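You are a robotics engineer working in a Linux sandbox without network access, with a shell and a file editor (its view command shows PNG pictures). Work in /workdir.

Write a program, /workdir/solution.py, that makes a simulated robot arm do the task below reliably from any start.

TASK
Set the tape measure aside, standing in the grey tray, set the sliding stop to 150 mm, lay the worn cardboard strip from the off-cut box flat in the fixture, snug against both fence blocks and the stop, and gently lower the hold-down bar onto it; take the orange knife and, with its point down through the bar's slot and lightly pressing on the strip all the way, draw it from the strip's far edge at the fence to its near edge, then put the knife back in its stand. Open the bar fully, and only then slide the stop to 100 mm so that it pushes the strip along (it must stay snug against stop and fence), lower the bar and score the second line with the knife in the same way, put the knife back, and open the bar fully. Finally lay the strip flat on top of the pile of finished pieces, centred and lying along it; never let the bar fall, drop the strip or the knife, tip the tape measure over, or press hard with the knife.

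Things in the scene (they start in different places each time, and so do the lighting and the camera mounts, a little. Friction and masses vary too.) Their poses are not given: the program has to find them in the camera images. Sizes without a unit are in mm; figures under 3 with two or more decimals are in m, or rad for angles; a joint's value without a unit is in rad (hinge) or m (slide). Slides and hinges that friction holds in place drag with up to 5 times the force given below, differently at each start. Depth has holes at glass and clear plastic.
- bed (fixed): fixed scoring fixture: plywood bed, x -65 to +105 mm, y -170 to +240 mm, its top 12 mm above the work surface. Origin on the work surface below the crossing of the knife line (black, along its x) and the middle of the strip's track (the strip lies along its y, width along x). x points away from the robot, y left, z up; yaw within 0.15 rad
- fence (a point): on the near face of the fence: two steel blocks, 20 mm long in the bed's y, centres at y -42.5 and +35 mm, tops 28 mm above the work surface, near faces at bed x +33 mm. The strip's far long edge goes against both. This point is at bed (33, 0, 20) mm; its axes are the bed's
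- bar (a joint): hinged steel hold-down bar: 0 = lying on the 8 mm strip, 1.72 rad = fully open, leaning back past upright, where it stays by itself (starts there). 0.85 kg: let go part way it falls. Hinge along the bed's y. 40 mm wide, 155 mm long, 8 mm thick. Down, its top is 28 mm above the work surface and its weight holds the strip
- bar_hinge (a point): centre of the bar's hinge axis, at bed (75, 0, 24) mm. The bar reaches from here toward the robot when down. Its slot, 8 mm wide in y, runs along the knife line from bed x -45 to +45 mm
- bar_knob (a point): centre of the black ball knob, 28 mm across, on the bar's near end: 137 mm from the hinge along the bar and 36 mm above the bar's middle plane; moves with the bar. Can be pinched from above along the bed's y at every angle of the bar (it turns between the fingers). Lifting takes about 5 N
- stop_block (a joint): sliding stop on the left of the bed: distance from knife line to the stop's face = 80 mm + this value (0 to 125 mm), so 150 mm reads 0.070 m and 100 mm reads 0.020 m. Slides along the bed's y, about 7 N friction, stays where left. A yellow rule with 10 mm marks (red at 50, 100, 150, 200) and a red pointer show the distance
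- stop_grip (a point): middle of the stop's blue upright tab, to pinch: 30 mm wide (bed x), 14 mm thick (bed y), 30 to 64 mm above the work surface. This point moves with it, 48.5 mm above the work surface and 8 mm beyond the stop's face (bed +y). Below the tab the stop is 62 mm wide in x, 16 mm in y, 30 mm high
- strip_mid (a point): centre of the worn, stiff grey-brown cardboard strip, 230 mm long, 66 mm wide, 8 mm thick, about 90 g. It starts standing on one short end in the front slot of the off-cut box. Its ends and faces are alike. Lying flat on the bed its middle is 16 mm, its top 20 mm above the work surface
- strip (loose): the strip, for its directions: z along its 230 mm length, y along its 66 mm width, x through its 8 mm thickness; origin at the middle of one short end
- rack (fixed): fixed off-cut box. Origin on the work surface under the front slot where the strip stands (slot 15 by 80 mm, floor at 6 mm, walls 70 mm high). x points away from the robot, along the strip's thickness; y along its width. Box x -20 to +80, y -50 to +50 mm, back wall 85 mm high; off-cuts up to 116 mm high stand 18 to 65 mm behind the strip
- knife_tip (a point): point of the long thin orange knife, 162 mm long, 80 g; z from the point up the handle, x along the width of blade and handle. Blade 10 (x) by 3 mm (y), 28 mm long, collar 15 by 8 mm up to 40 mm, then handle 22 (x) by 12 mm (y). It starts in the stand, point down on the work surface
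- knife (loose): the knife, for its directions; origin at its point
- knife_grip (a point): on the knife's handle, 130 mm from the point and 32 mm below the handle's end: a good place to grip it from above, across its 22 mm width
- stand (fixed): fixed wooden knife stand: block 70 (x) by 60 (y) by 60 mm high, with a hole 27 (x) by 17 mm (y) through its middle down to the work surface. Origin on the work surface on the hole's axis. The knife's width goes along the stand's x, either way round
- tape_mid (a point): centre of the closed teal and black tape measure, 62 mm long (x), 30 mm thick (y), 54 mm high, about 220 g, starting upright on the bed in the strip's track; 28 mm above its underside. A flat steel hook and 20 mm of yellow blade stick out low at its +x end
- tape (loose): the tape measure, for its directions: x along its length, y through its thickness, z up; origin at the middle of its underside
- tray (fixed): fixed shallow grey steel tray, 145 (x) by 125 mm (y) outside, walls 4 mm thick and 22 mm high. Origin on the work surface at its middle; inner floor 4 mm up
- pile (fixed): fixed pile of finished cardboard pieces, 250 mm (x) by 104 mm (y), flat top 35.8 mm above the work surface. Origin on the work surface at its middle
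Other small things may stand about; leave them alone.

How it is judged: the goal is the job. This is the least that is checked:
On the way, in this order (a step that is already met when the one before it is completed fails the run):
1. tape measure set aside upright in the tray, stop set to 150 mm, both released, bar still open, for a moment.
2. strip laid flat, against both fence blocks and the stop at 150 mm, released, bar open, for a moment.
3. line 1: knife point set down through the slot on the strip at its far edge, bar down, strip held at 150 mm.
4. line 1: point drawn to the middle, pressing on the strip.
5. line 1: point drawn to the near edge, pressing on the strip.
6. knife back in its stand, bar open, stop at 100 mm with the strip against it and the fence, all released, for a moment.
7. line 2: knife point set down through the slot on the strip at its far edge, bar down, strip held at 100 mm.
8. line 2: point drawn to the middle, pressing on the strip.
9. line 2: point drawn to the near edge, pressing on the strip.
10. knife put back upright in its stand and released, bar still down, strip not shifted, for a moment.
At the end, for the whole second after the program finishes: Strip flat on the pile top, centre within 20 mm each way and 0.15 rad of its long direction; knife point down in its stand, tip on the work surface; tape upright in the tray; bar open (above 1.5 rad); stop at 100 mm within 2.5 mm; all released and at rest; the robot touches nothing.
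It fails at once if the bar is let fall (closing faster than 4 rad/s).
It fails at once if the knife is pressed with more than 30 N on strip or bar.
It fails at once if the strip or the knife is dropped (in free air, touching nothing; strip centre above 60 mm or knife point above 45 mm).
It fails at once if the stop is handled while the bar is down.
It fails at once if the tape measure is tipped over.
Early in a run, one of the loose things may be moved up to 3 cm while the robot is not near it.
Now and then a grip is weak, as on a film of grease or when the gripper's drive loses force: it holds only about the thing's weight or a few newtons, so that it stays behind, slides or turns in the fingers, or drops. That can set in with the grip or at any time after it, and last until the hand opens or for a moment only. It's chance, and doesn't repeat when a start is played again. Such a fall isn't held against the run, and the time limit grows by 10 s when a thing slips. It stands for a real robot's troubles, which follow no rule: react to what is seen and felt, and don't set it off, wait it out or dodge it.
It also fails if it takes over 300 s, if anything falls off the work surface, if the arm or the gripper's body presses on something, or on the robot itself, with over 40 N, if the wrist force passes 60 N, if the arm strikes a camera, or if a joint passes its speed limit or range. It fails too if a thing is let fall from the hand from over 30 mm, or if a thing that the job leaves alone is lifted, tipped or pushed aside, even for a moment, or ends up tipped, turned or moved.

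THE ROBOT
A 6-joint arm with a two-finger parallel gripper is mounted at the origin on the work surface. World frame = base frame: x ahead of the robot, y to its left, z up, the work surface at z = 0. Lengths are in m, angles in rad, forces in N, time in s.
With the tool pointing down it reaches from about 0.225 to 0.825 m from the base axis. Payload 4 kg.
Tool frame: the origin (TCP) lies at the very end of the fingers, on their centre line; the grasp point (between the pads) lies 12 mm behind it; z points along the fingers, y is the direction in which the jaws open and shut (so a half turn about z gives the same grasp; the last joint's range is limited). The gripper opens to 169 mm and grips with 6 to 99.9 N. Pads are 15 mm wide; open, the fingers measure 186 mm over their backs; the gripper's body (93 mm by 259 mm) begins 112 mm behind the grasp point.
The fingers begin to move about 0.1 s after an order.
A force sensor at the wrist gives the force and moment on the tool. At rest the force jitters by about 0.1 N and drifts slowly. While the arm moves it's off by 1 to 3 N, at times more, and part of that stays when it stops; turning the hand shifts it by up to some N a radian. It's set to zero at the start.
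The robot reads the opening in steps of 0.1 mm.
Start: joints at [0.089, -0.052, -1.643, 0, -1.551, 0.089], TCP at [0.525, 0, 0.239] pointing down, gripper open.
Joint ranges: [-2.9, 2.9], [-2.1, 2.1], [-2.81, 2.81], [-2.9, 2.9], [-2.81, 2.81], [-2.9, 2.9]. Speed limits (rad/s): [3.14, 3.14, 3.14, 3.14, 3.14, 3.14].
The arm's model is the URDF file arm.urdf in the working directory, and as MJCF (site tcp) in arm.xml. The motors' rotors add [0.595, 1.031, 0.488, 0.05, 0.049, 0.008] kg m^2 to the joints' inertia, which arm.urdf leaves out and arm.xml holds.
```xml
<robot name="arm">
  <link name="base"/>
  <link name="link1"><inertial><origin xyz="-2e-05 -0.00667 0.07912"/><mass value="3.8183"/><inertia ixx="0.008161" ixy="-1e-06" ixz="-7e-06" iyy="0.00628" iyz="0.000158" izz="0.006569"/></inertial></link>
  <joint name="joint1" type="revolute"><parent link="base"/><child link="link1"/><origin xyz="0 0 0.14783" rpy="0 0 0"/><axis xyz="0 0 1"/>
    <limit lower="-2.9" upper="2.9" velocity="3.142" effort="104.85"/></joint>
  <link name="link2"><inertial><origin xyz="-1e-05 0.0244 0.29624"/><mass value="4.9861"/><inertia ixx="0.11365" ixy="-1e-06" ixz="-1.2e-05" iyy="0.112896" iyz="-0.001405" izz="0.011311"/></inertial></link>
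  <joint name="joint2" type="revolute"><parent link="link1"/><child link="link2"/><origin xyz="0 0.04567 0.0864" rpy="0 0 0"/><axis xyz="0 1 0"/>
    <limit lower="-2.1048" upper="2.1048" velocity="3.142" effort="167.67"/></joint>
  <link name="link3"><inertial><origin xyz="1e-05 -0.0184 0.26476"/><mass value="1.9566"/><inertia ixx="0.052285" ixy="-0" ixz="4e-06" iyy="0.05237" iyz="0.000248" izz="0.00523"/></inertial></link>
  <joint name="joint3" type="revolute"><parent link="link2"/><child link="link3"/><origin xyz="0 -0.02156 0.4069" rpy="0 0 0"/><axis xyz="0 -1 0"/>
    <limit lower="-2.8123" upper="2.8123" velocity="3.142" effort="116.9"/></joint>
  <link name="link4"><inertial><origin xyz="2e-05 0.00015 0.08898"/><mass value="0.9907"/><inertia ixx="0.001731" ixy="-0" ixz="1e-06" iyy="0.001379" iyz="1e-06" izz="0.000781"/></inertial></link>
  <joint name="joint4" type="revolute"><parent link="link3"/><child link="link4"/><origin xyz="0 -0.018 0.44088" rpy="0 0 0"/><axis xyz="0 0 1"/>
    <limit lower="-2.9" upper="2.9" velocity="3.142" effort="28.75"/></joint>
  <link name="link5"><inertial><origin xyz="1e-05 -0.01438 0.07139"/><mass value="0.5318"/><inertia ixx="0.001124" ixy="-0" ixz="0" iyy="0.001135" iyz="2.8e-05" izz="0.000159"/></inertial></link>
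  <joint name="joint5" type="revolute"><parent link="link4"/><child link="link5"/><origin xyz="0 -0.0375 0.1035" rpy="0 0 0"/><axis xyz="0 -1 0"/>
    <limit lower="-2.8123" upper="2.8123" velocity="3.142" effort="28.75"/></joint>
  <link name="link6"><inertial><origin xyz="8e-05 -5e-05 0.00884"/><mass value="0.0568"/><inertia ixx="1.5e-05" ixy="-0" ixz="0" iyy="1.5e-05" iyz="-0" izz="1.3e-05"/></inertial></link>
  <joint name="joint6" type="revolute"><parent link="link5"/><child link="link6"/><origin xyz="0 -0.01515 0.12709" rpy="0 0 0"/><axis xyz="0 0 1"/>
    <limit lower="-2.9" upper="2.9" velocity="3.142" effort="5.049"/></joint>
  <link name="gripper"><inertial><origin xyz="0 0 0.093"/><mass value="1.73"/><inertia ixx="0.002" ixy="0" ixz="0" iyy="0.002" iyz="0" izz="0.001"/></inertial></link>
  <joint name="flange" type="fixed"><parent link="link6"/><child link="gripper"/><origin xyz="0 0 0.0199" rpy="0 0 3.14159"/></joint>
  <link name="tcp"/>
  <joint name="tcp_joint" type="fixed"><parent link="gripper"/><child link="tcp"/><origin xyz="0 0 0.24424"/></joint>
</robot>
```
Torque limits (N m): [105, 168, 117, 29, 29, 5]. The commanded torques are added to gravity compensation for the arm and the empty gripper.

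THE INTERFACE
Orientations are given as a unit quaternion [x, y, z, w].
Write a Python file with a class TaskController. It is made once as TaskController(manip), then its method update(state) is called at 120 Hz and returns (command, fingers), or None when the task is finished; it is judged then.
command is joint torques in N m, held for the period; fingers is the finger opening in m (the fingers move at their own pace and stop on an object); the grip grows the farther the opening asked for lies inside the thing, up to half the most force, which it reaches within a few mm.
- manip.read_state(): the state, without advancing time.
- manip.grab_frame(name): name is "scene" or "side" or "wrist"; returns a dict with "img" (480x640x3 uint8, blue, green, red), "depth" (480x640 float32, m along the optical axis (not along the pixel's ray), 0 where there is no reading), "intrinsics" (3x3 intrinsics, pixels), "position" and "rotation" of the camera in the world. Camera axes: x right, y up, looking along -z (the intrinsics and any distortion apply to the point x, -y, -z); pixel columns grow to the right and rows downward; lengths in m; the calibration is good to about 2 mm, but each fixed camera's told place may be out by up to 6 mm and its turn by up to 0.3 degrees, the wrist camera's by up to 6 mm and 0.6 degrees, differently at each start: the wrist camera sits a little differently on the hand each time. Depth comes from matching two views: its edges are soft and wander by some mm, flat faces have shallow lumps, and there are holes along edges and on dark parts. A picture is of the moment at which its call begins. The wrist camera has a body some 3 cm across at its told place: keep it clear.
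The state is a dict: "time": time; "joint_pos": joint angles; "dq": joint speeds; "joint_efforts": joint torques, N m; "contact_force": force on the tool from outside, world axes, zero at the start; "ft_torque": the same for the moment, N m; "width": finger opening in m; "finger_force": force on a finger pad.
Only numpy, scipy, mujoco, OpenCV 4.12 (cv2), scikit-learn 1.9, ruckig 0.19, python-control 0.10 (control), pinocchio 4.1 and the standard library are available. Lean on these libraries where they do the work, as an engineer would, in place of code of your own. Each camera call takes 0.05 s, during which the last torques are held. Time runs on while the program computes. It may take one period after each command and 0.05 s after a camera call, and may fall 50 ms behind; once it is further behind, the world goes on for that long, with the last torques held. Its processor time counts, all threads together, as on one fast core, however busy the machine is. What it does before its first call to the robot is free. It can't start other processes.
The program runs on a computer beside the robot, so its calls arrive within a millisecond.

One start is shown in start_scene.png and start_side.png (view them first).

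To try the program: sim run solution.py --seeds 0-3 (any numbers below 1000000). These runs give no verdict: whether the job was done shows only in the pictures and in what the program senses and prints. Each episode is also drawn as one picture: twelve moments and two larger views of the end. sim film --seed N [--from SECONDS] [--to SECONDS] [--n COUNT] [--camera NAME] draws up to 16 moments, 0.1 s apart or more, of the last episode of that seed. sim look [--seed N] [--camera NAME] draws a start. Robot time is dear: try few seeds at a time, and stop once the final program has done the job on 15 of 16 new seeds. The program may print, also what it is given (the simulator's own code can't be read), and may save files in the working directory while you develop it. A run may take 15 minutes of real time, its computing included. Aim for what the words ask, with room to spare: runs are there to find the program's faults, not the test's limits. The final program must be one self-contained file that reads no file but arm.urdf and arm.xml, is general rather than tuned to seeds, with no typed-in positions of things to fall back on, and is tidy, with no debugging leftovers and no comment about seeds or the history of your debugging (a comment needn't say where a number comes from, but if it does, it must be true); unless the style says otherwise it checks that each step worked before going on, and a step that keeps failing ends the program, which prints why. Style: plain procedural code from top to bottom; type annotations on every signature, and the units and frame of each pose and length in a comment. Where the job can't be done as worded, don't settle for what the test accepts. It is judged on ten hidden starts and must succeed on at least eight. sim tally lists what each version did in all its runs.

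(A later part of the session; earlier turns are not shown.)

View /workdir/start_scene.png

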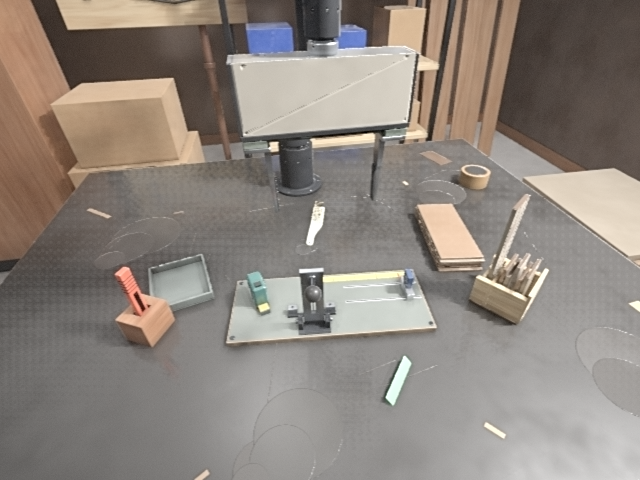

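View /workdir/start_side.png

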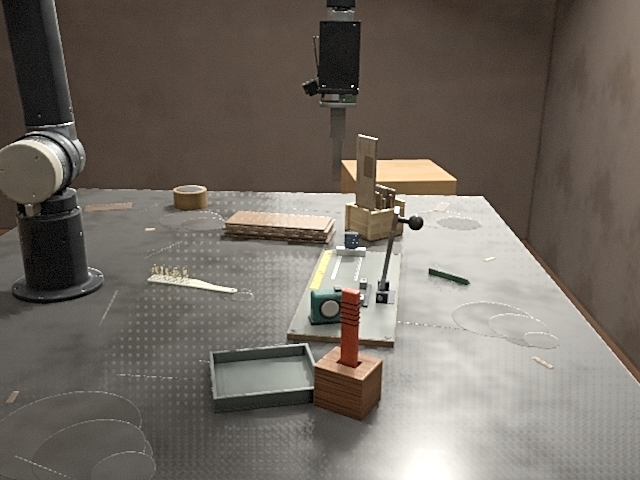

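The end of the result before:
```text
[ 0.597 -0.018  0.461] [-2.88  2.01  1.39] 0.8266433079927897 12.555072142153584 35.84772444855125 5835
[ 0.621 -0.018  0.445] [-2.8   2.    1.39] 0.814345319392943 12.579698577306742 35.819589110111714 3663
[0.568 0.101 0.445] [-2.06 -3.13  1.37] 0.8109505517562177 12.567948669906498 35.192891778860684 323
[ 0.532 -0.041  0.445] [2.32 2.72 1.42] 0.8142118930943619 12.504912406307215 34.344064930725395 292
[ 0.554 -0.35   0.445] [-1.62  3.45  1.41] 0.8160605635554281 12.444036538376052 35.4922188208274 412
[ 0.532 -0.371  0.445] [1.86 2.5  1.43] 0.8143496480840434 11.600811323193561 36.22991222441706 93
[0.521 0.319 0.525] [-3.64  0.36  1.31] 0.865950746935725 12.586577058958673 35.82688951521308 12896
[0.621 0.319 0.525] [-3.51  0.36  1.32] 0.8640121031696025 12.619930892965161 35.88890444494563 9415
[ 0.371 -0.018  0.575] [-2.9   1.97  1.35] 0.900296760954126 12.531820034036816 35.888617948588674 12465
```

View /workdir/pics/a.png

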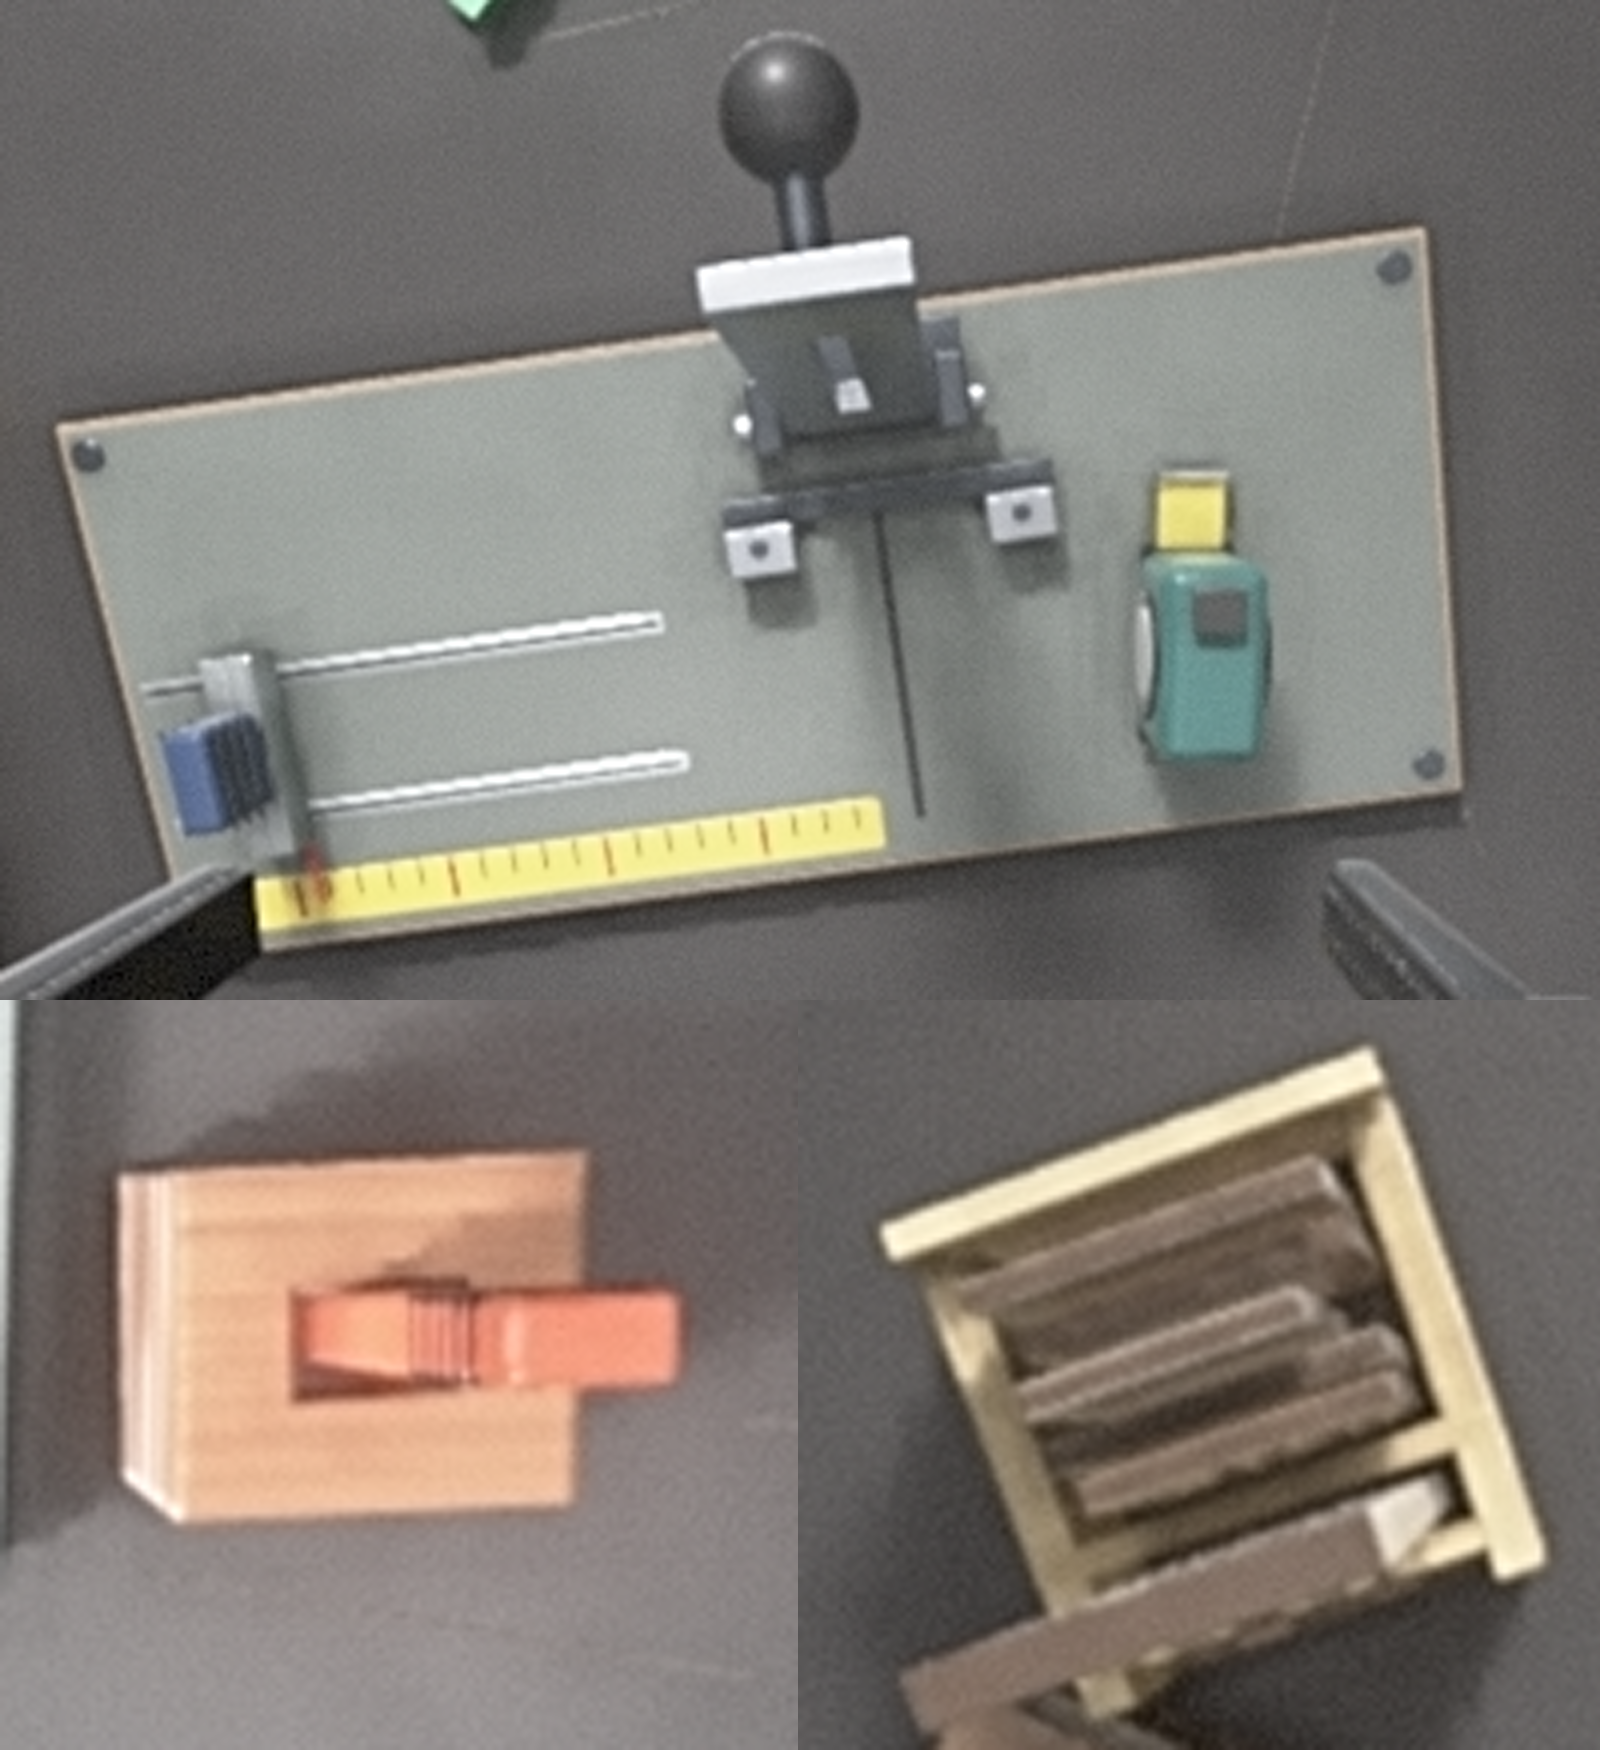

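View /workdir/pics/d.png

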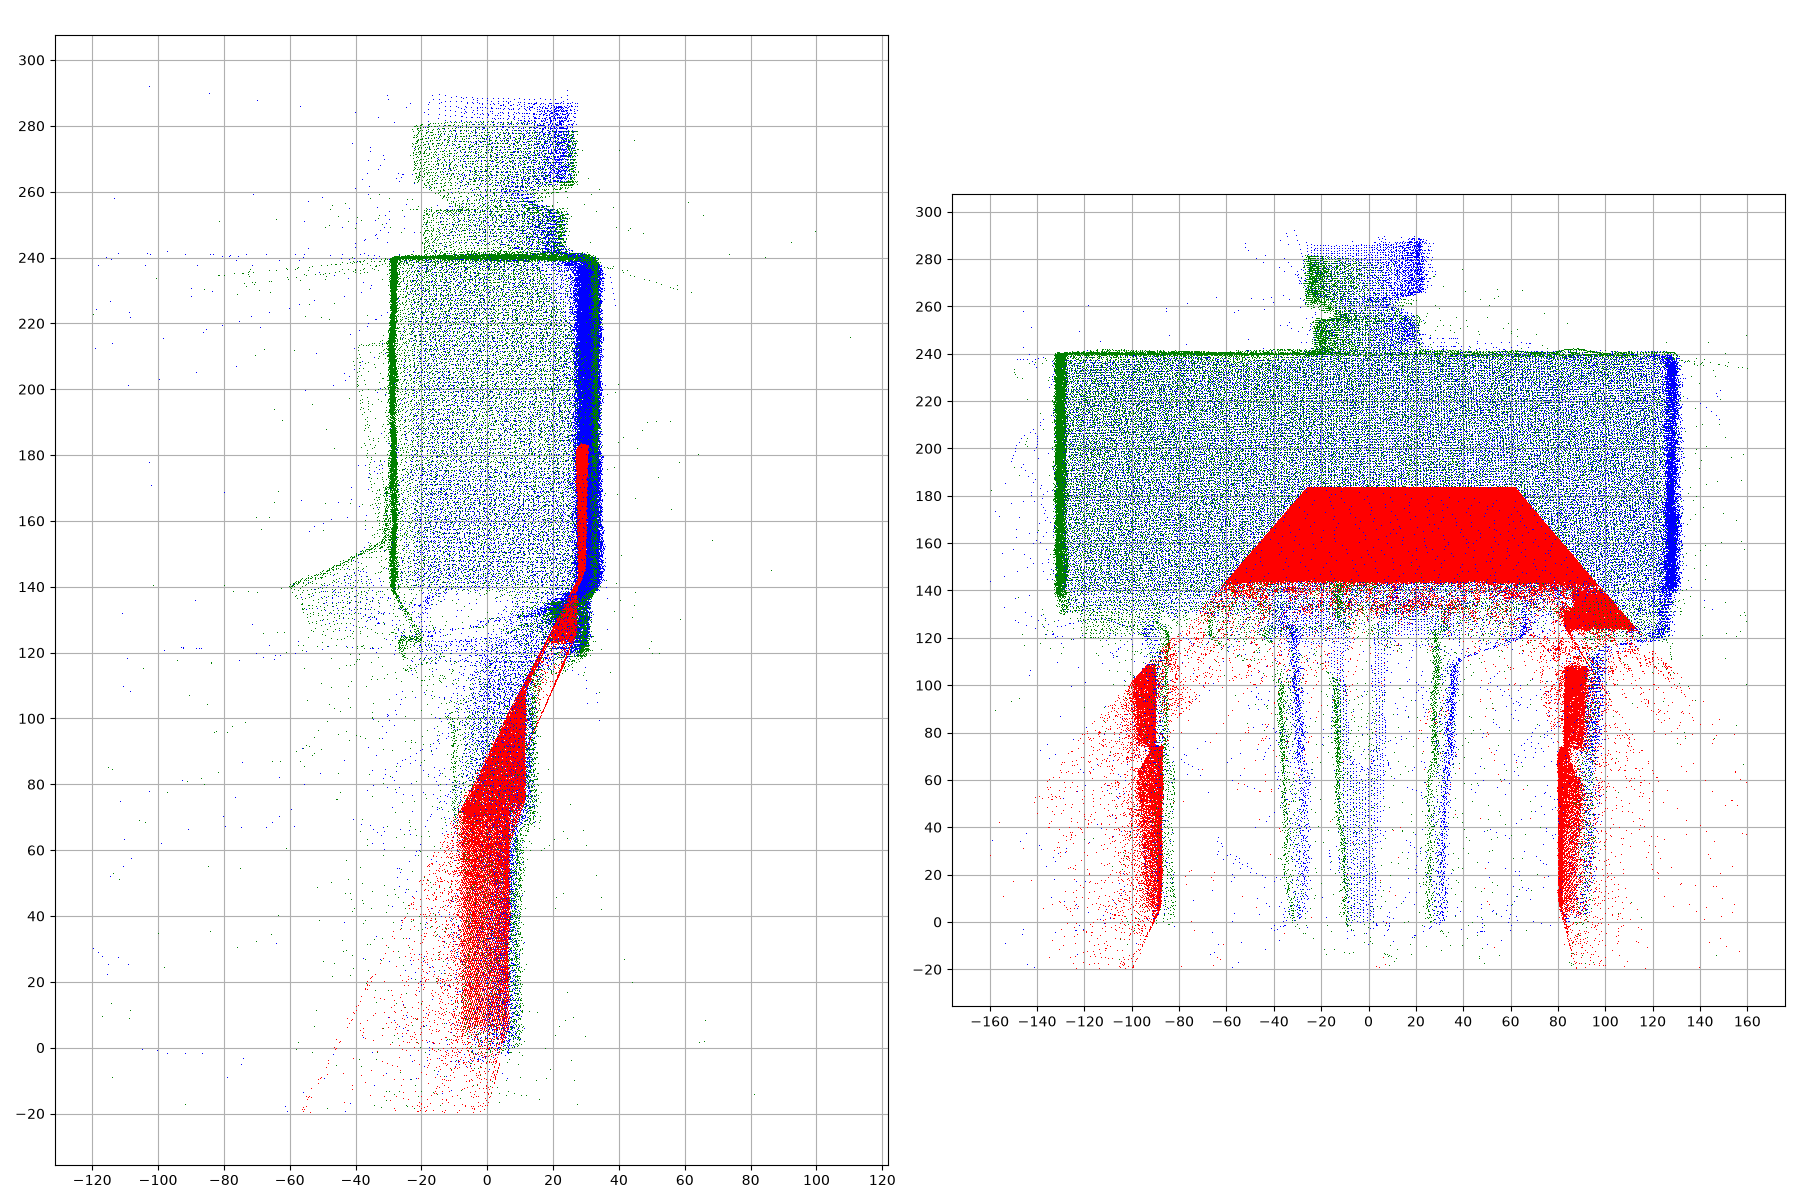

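```bash
cd /workdir; cat > dev/replica.py <<'EOF'
import re,sys,numpy as np,mujoco
sys.path.insert(0,'dev')
from probe1 import fk,ik,M,D,Rot
import matplotlib; matplotlib.use('Agg'); import matplotlib.pyplot as plt
FC=np.array([1.9,4.2,4.0,.6,.58,.09]);FV=np.array([1.9,1.4,1.4,.6,.6,.45]);B=[.0033,.004,.004,.006,.0033,.005]
def build(fs,pf):
    x=open('arm.xml').read()
    def rep(m):
        j=int(m.group(1))-1
        return f'<joint name="joint{j+1}" axis="{m.group(2)}" armature="{m.group(3)}" frictionloss="{FC[j]*fs}" damping="{FV[j]}" solreffriction="0.004 1" solimpfriction=".99 .999 .001"/><joint name="p{j}" axis="{m.group(2)}" range="{-B[j]/2} {B[j]/2}" solreflimit="0.004 1" frictionloss="{FC[j]*pf}" damping="{FV[j]*.5}" armature="0.001"/>'
    x=re.sub(r'<joint name="joint(\d)" axis="([^"]*)" range="[^"]*" armature="([^"]*)"/>',rep,x)
    m=mujoco.MjModel.from_xml_string(x);m.opt.timestep=1/960;m.opt.integrator=3;return m
Mg=mujoco.MjModel.from_xml_path('arm.xml');Dg=mujoco.MjData(Mg)
def sim(ctl,fs,pf):
    m=build(fs,pf);d=mujoco.MjData(m);q0=np.array([0.089,-0.052,-1.643,0,-1.551,0.089]);d.qpos[::2]=q0
    p0,R0,_=fk(q0);R0=np.round(R0)
    segs=[((.55,0,.2),1),((.55,0,.2),.5),((.55,0,.05),1),((.55,0,.05),.5),((.55,-.05,.05),1.5),((.55,-.05,.05),.5),((.55,-.045,.05),1.),((.49,-.045,.05),2.5),((.49,-.045,.05),.5),((.5,-.35,.2),1),((.5,-.35,.2),1.5)]
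    ref=[];q=q0;p=p0
    for p1,T in segs:
        for u in np.arange(0,1,1/120/T):
            q=ik(p+(np.array(p1)-p)*(10*u**3-15*u**4+6*u**5),R0,q);ref.append(q)
        p=np.array(p1)
    ref=np.array(ref);ref[:1]=ref[1];d.qpos[::2]=ref[0];v=np.gradient(ref,axis=0)*120;a=np.gradient(v,axis=0)*120
    S={};E=[];rng=np.random.default_rng(0);TT=[]
    for i in range(len(ref)):
        ql=d.qpos[::2]+d.qpos[1::2]
        tau=ctl(S,ql+rng.normal(0,3e-5,6),d.qvel[::2]+rng.normal(0,1.3e-3,6),ref[i],v[i],a[i])
        E.append((fk(ref[i])[0]-fk(ql)[0])*1e3);TT.append(tau)
        for k in range(8):
            Dg.qpos[:]=d.qpos[::2]+d.qpos[1::2];mujoco.mj_forward(Mg,Dg);d.qfrc_applied[::2]=tau+Dg.qfrc_bias;mujoco.mj_step(m,d)
    return np.array(E),np.array(TT)
def mk(kp,kd,fc,lam,v0,ki,dead):
    def ctl(S,q,dq,qr,v,a):
        D.qpos[:]=qr;D.qvel[:]=v;D.qacc[:]=a;mujoco.mj_inverse(M,D)
        e=qr-q;I=S.setdefault('I',np.zeros(6))
        ed=e-np.clip(e,-dead,dead)
        I+=ki*kp*ed/120;I[:]=np.clip(I,-FC*.6,FC*.6)
        return D.qfrc_inverse+kp*e+kd*(v-dq)+FV*v+fc*FC*np.clip((v+lam*ed)/v0,-1,1)+I
    return ctl
if __name__=='__main__':
    kp=np.array([1200,2200,1300,130,130,30.]);kd=np.array([65,105,52,5.2,5.2,.7])
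    C=[mk(kp,kd,.8,0,.01,4,1e-4),mk(kp,kd,.8,10,.01,3,1e-4),mk(kp,kd,.8,20,.01,0,1e-4),mk(kp*1.5,kd,.8,10,.008,2,1.5e-4)]
    fig,ax=plt.subplots(4,3,figsize=(20,14))
    for i,c in enumerate(C):
        for j,(fs,pf) in enumerate([(1,.1),(1.3,.03),(.75,.1)]):
            E,T=sim(c,fs,pf);ax[i,j].plot(np.arange(len(E))/120,E);ax[i,j].set_ylim(-2,2);ax[i,j].grid()
    plt.tight_layout();plt.savefig('pics/d.png')
EOF
python3 dev/replica.py
cat > dev/an5.py <<'EOF'
import pickle,glob,numpy as np,cv2,sys,time
sys.path.insert(0,'dev')
from probe1 import *
from scipy.optimize import least_squares
from scipy.ndimage import map_coordinates as mc
import matplotlib; matplotlib.use('Agg'); import matplotlib.pyplot as plt
log,fr=pickle.load(open(glob.glob('dev/data/p1_*')[0],'rb'))
W=[f for f in fr if f['name']=='wrist']
def cam(f,c):
    R=Rot.from_quat(f['rotation']).as_matrix()
    return f['position']+R@c[:3],R@Rot.from_rotvec(c[3:6]).as_matrix()
def rays(f,uv):
    K=f['intrinsics'];return np.c_[(uv[:,0]-K[0,2])/K[0,0],-(uv[:,1]-K[1,2])/K[1,1],-np.ones(len(uv))]
def pts(f,c):
    v,u=np.mgrid[:480,:640];p,R=cam(f,c);return ((rays(f,np.c_[u.ravel(),v.ravel()])*f['depth'].reshape(-1,1))@R.T+p).reshape(480,640,3)
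def proj(f,c,P):
    p,R=cam(f,c);X=(P-p)@R;K=f['intrinsics'];return np.stack([K[0,2]+K[0,0]*X[...,0]/-X[...,2],K[1,2]+K[1,1]*X[...,1]/X[...,2]],-1)
def onplane(f,c,uv,z):
    p,R=cam(f,c);r=rays(f,uv)@R.T;return p+r*((z-p[2])/r[:,2])[:,None]
Rz=lambda a:Rot.from_euler('z',a).as_matrix()
c=np.zeros(6);b=np.array([.56,0,.14])
P=pts(W[0],c);m=((P[...,2]>.009)&(P[...,2]<.017)&(W[0]['depth']>0)).astype(np.uint8);n,l,s,_=cv2.connectedComponentsWithStats(m);k=1+s[1:,4].argmax()
r=cv2.minAreaRect(P[l==k][:,:2].astype(np.float32));print(r)
yaw=(np.radians(r[2])+np.pi/4)%(np.pi/2)-np.pi/4;b=np.r_[np.array(r[0])-(Rz(yaw)@[.02,.035,0])[:2],yaw]
S=[(x,y,nx,ny) for x,nx in((-.065,-1),(.105,1)) for y in np.arange(-.16,.235,.004) for ny in [0]]+[(x,y,0,ny) for y,ny in((-.17,-1),(.24,1)) for x in np.arange(-.055,.1,.004)]
S=np.array(S)
fig,ax=plt.subplots(2,1,figsize=(18,12))
V=[0,1,2,3,4,6,7,8]
for mode in (0,1):
  for it in range(3):
    obs=[]
    for i in V:
        f=W[i];f['depth']=cv2.medianBlur(f['depth'],3) if it==0 and mode==0 else f['depth'];P=pts(f,c);o=np.linspace(-.008,.008,33)
        Q=np.dstack([S[:,0,None]+S[:,2,None]*o,S[:,1,None]+S[:,3,None]*o,np.full((len(S),33),.012)])@Rz(b[2]).T+[b[0],b[1],0]
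        uv=proj(f,c,Q);Z=mc(P[...,2],[uv[...,1],uv[...,0]],order=1,cval=9)
        ok=(abs(Z[:,0]-.0125)<.003)&(abs(Z[:,-1])<.003)&(Z.max(1)<.016)
        nrm=np.c_[S[:,2:],np.zeros(len(S))]@Rz(b[2]).T
        ok&=((cam(f,c)[0]-Q[:,16])*nrm).sum(1)<0.005
        if mode==0: k=np.clip((Z-.002)/.0085,0,1).sum(1)-.5
        else:
            I=f['img'].astype(np.float32);C=mc(I[...,2]-I[...,1],[uv[...,1],uv[...,0]],order=1);C=np.clip(C-.6*C.max(1,keepdims=True),0,None);k=(C*np.arange(33)).sum(1)/(C.sum(1)+1e-9)
        e=uv[:,0]+(uv[:,-1]-uv[:,0])*(k/32)[:,None]
        t=np.argwhere((abs(P[...,2])<.005)&(f['depth']>0))[::100];X=rays(f,t[:,::-1])*f['depth'][t[:,0],t[:,1],None]
        obs.append((f,e[ok],S[ok],X,np.where(ok)[0]))
    def res(x,split=False):
        out=[];E=[]
        for f,e,s,X,_ in obs:
            q=(onplane(f,x,e,.0125)-[x[6],x[7],0])@Rz(x[8]);E.append(((q[:,:2]-s[:,:2])*s[:,2:]).sum(1)-x[9]);p,R=cam(f,x);out.append((X@R.T+p)[:,2])
        return E if split else np.concatenate(E+out)*1e3
    x=least_squares(res,np.r_[c,b,0],loss='soft_l1',f_scale=.7,x_scale=1e-3).x;c=x[:6];b=x[6:9]
  print(mode,np.round(x*1e3,2))
  for E,o in zip(res(x,True),obs):
    ax[mode].plot(o[4],E*1e3,'.');print('  ',len(E),np.round([np.median(E[(o[2][:,2:]==n).all(1)])*1e3 if (o[2][:,2:]==n).all(1).any() else np.nan for n in((1,0),(-1,0),(0,1),(0,-1))],2),round(E.std()*1e3,2))
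plt.savefig('pics/e.png')
# ortho picture and height map of the bed
f=W[0];gx,gy=np.meshgrid(np.arange(.13,-.08,-.00025),np.arange(.25,-.18,-.00025),indexing='ij')
out=[]
for f in (W[0],W[2]):
    uv=proj(f,c,np.dstack([gx,gy,gx*0+.0125])@Rz(b[2]).T+[b[0],b[1],0]).astype(np.float32)
    im=cv2.remap(f['img'],uv[...,0],uv[...,1],cv2.INTER_CUBIC)
    for y in (0,.05,.1,.15,.2): u=int(round((.25-y)/.00025));im[::4,u]=(255,0,0)
    out.append(im)
cv2.imwrite('pics/a.png',np.vstack(out))
fig,ax=plt.subplots(2,1,figsize=(18,16))
Q=np.vstack([pts(W[i],c).reshape(-1,3) for i in (0,1,2,3)]);Q=(Q-[b[0],b[1],0])@Rz(b[2])*1e3
m=(Q[:,0]>20)&(Q[:,0]<110)&(abs(Q[:,1])<70)&(Q[:,2]<45)&(Q[:,2]>14)
plt.colorbar(ax[0].scatter(-Q[m,1],Q[m,0],c=Q[m,2],cmap='turbo',s=12));ax[0].set_aspect(1);ax[0].grid()
m=(Q[:,0]>-80)&(Q[:,0]<160)&(abs(Q[:,1])<20)&(Q[:,2]<190)
ax[1].plot(Q[m,0],Q[m,2],',');ax[1].set_aspect(1);ax[1].grid();ax[1].locator_params(nbins=25)
plt.tight_layout();plt.savefig('pics/b.png')
EOF
python3 dev/an5.py
```

View /workdir/pics/d.png

View /workdir/pics/a.png

View /workdir/pics/b.png

```text
((0.5428065061569214, 0.031487494707107544), (0.1743311733007431, 0.4141944646835327), 7.9547119140625)
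0 [ 3.8700e+00  1.0500e+00 -1.2200e+00  2.9600e+00 -1.4800e+00 -2.7300e+00
  5.3046e+02 -1.1600e+01  1.3500e+02 -2.8000e-01]
   239 [ 0.23  0.08 -0.02 -0.2 ] 0.54
   232 [ 0.1   0.15 -0.4  -0.04] 0.53
   186 [-0.04 -0.02 -0.19   nan] 0.48
   174 [ 0.04  0.05   nan -0.08] 0.42
   44 [-0.11   nan   nan   nan] 0.32
   110 [ 0.1   0.35   nan -0.7 ] 0.54
   29 [  nan -0.3    nan -0.13] 0.76
   59 [  nan   nan -0.28 -0.29] 0.57
1 [ 4.1000e+00  1.2700e+00 -1.1800e+00  2.9400e+00 -1.3200e+00 -3.4100e+00
  5.3068e+02 -1.1680e+01  1.3185e+02 -3.4000e-01]
   238 [-0.34 -0.26  0.45  0.27] 1.36
   232 [-0.31 -0.75  0.4   0.23] 1.46
   186 [ 0.05  0.29 -0.14   nan] 0.99
   173 [ 0.09  0.4    nan -0.31] 0.32
   44 [0.44  nan  nan  nan] 0.23
   110 [-0.22 -2.15   nan  1.5 ] 1.98
   28 [  nan -3.97   nan  0.94] 2.65
   60 [ nan  nan 0.58 0.78] 0.21
```

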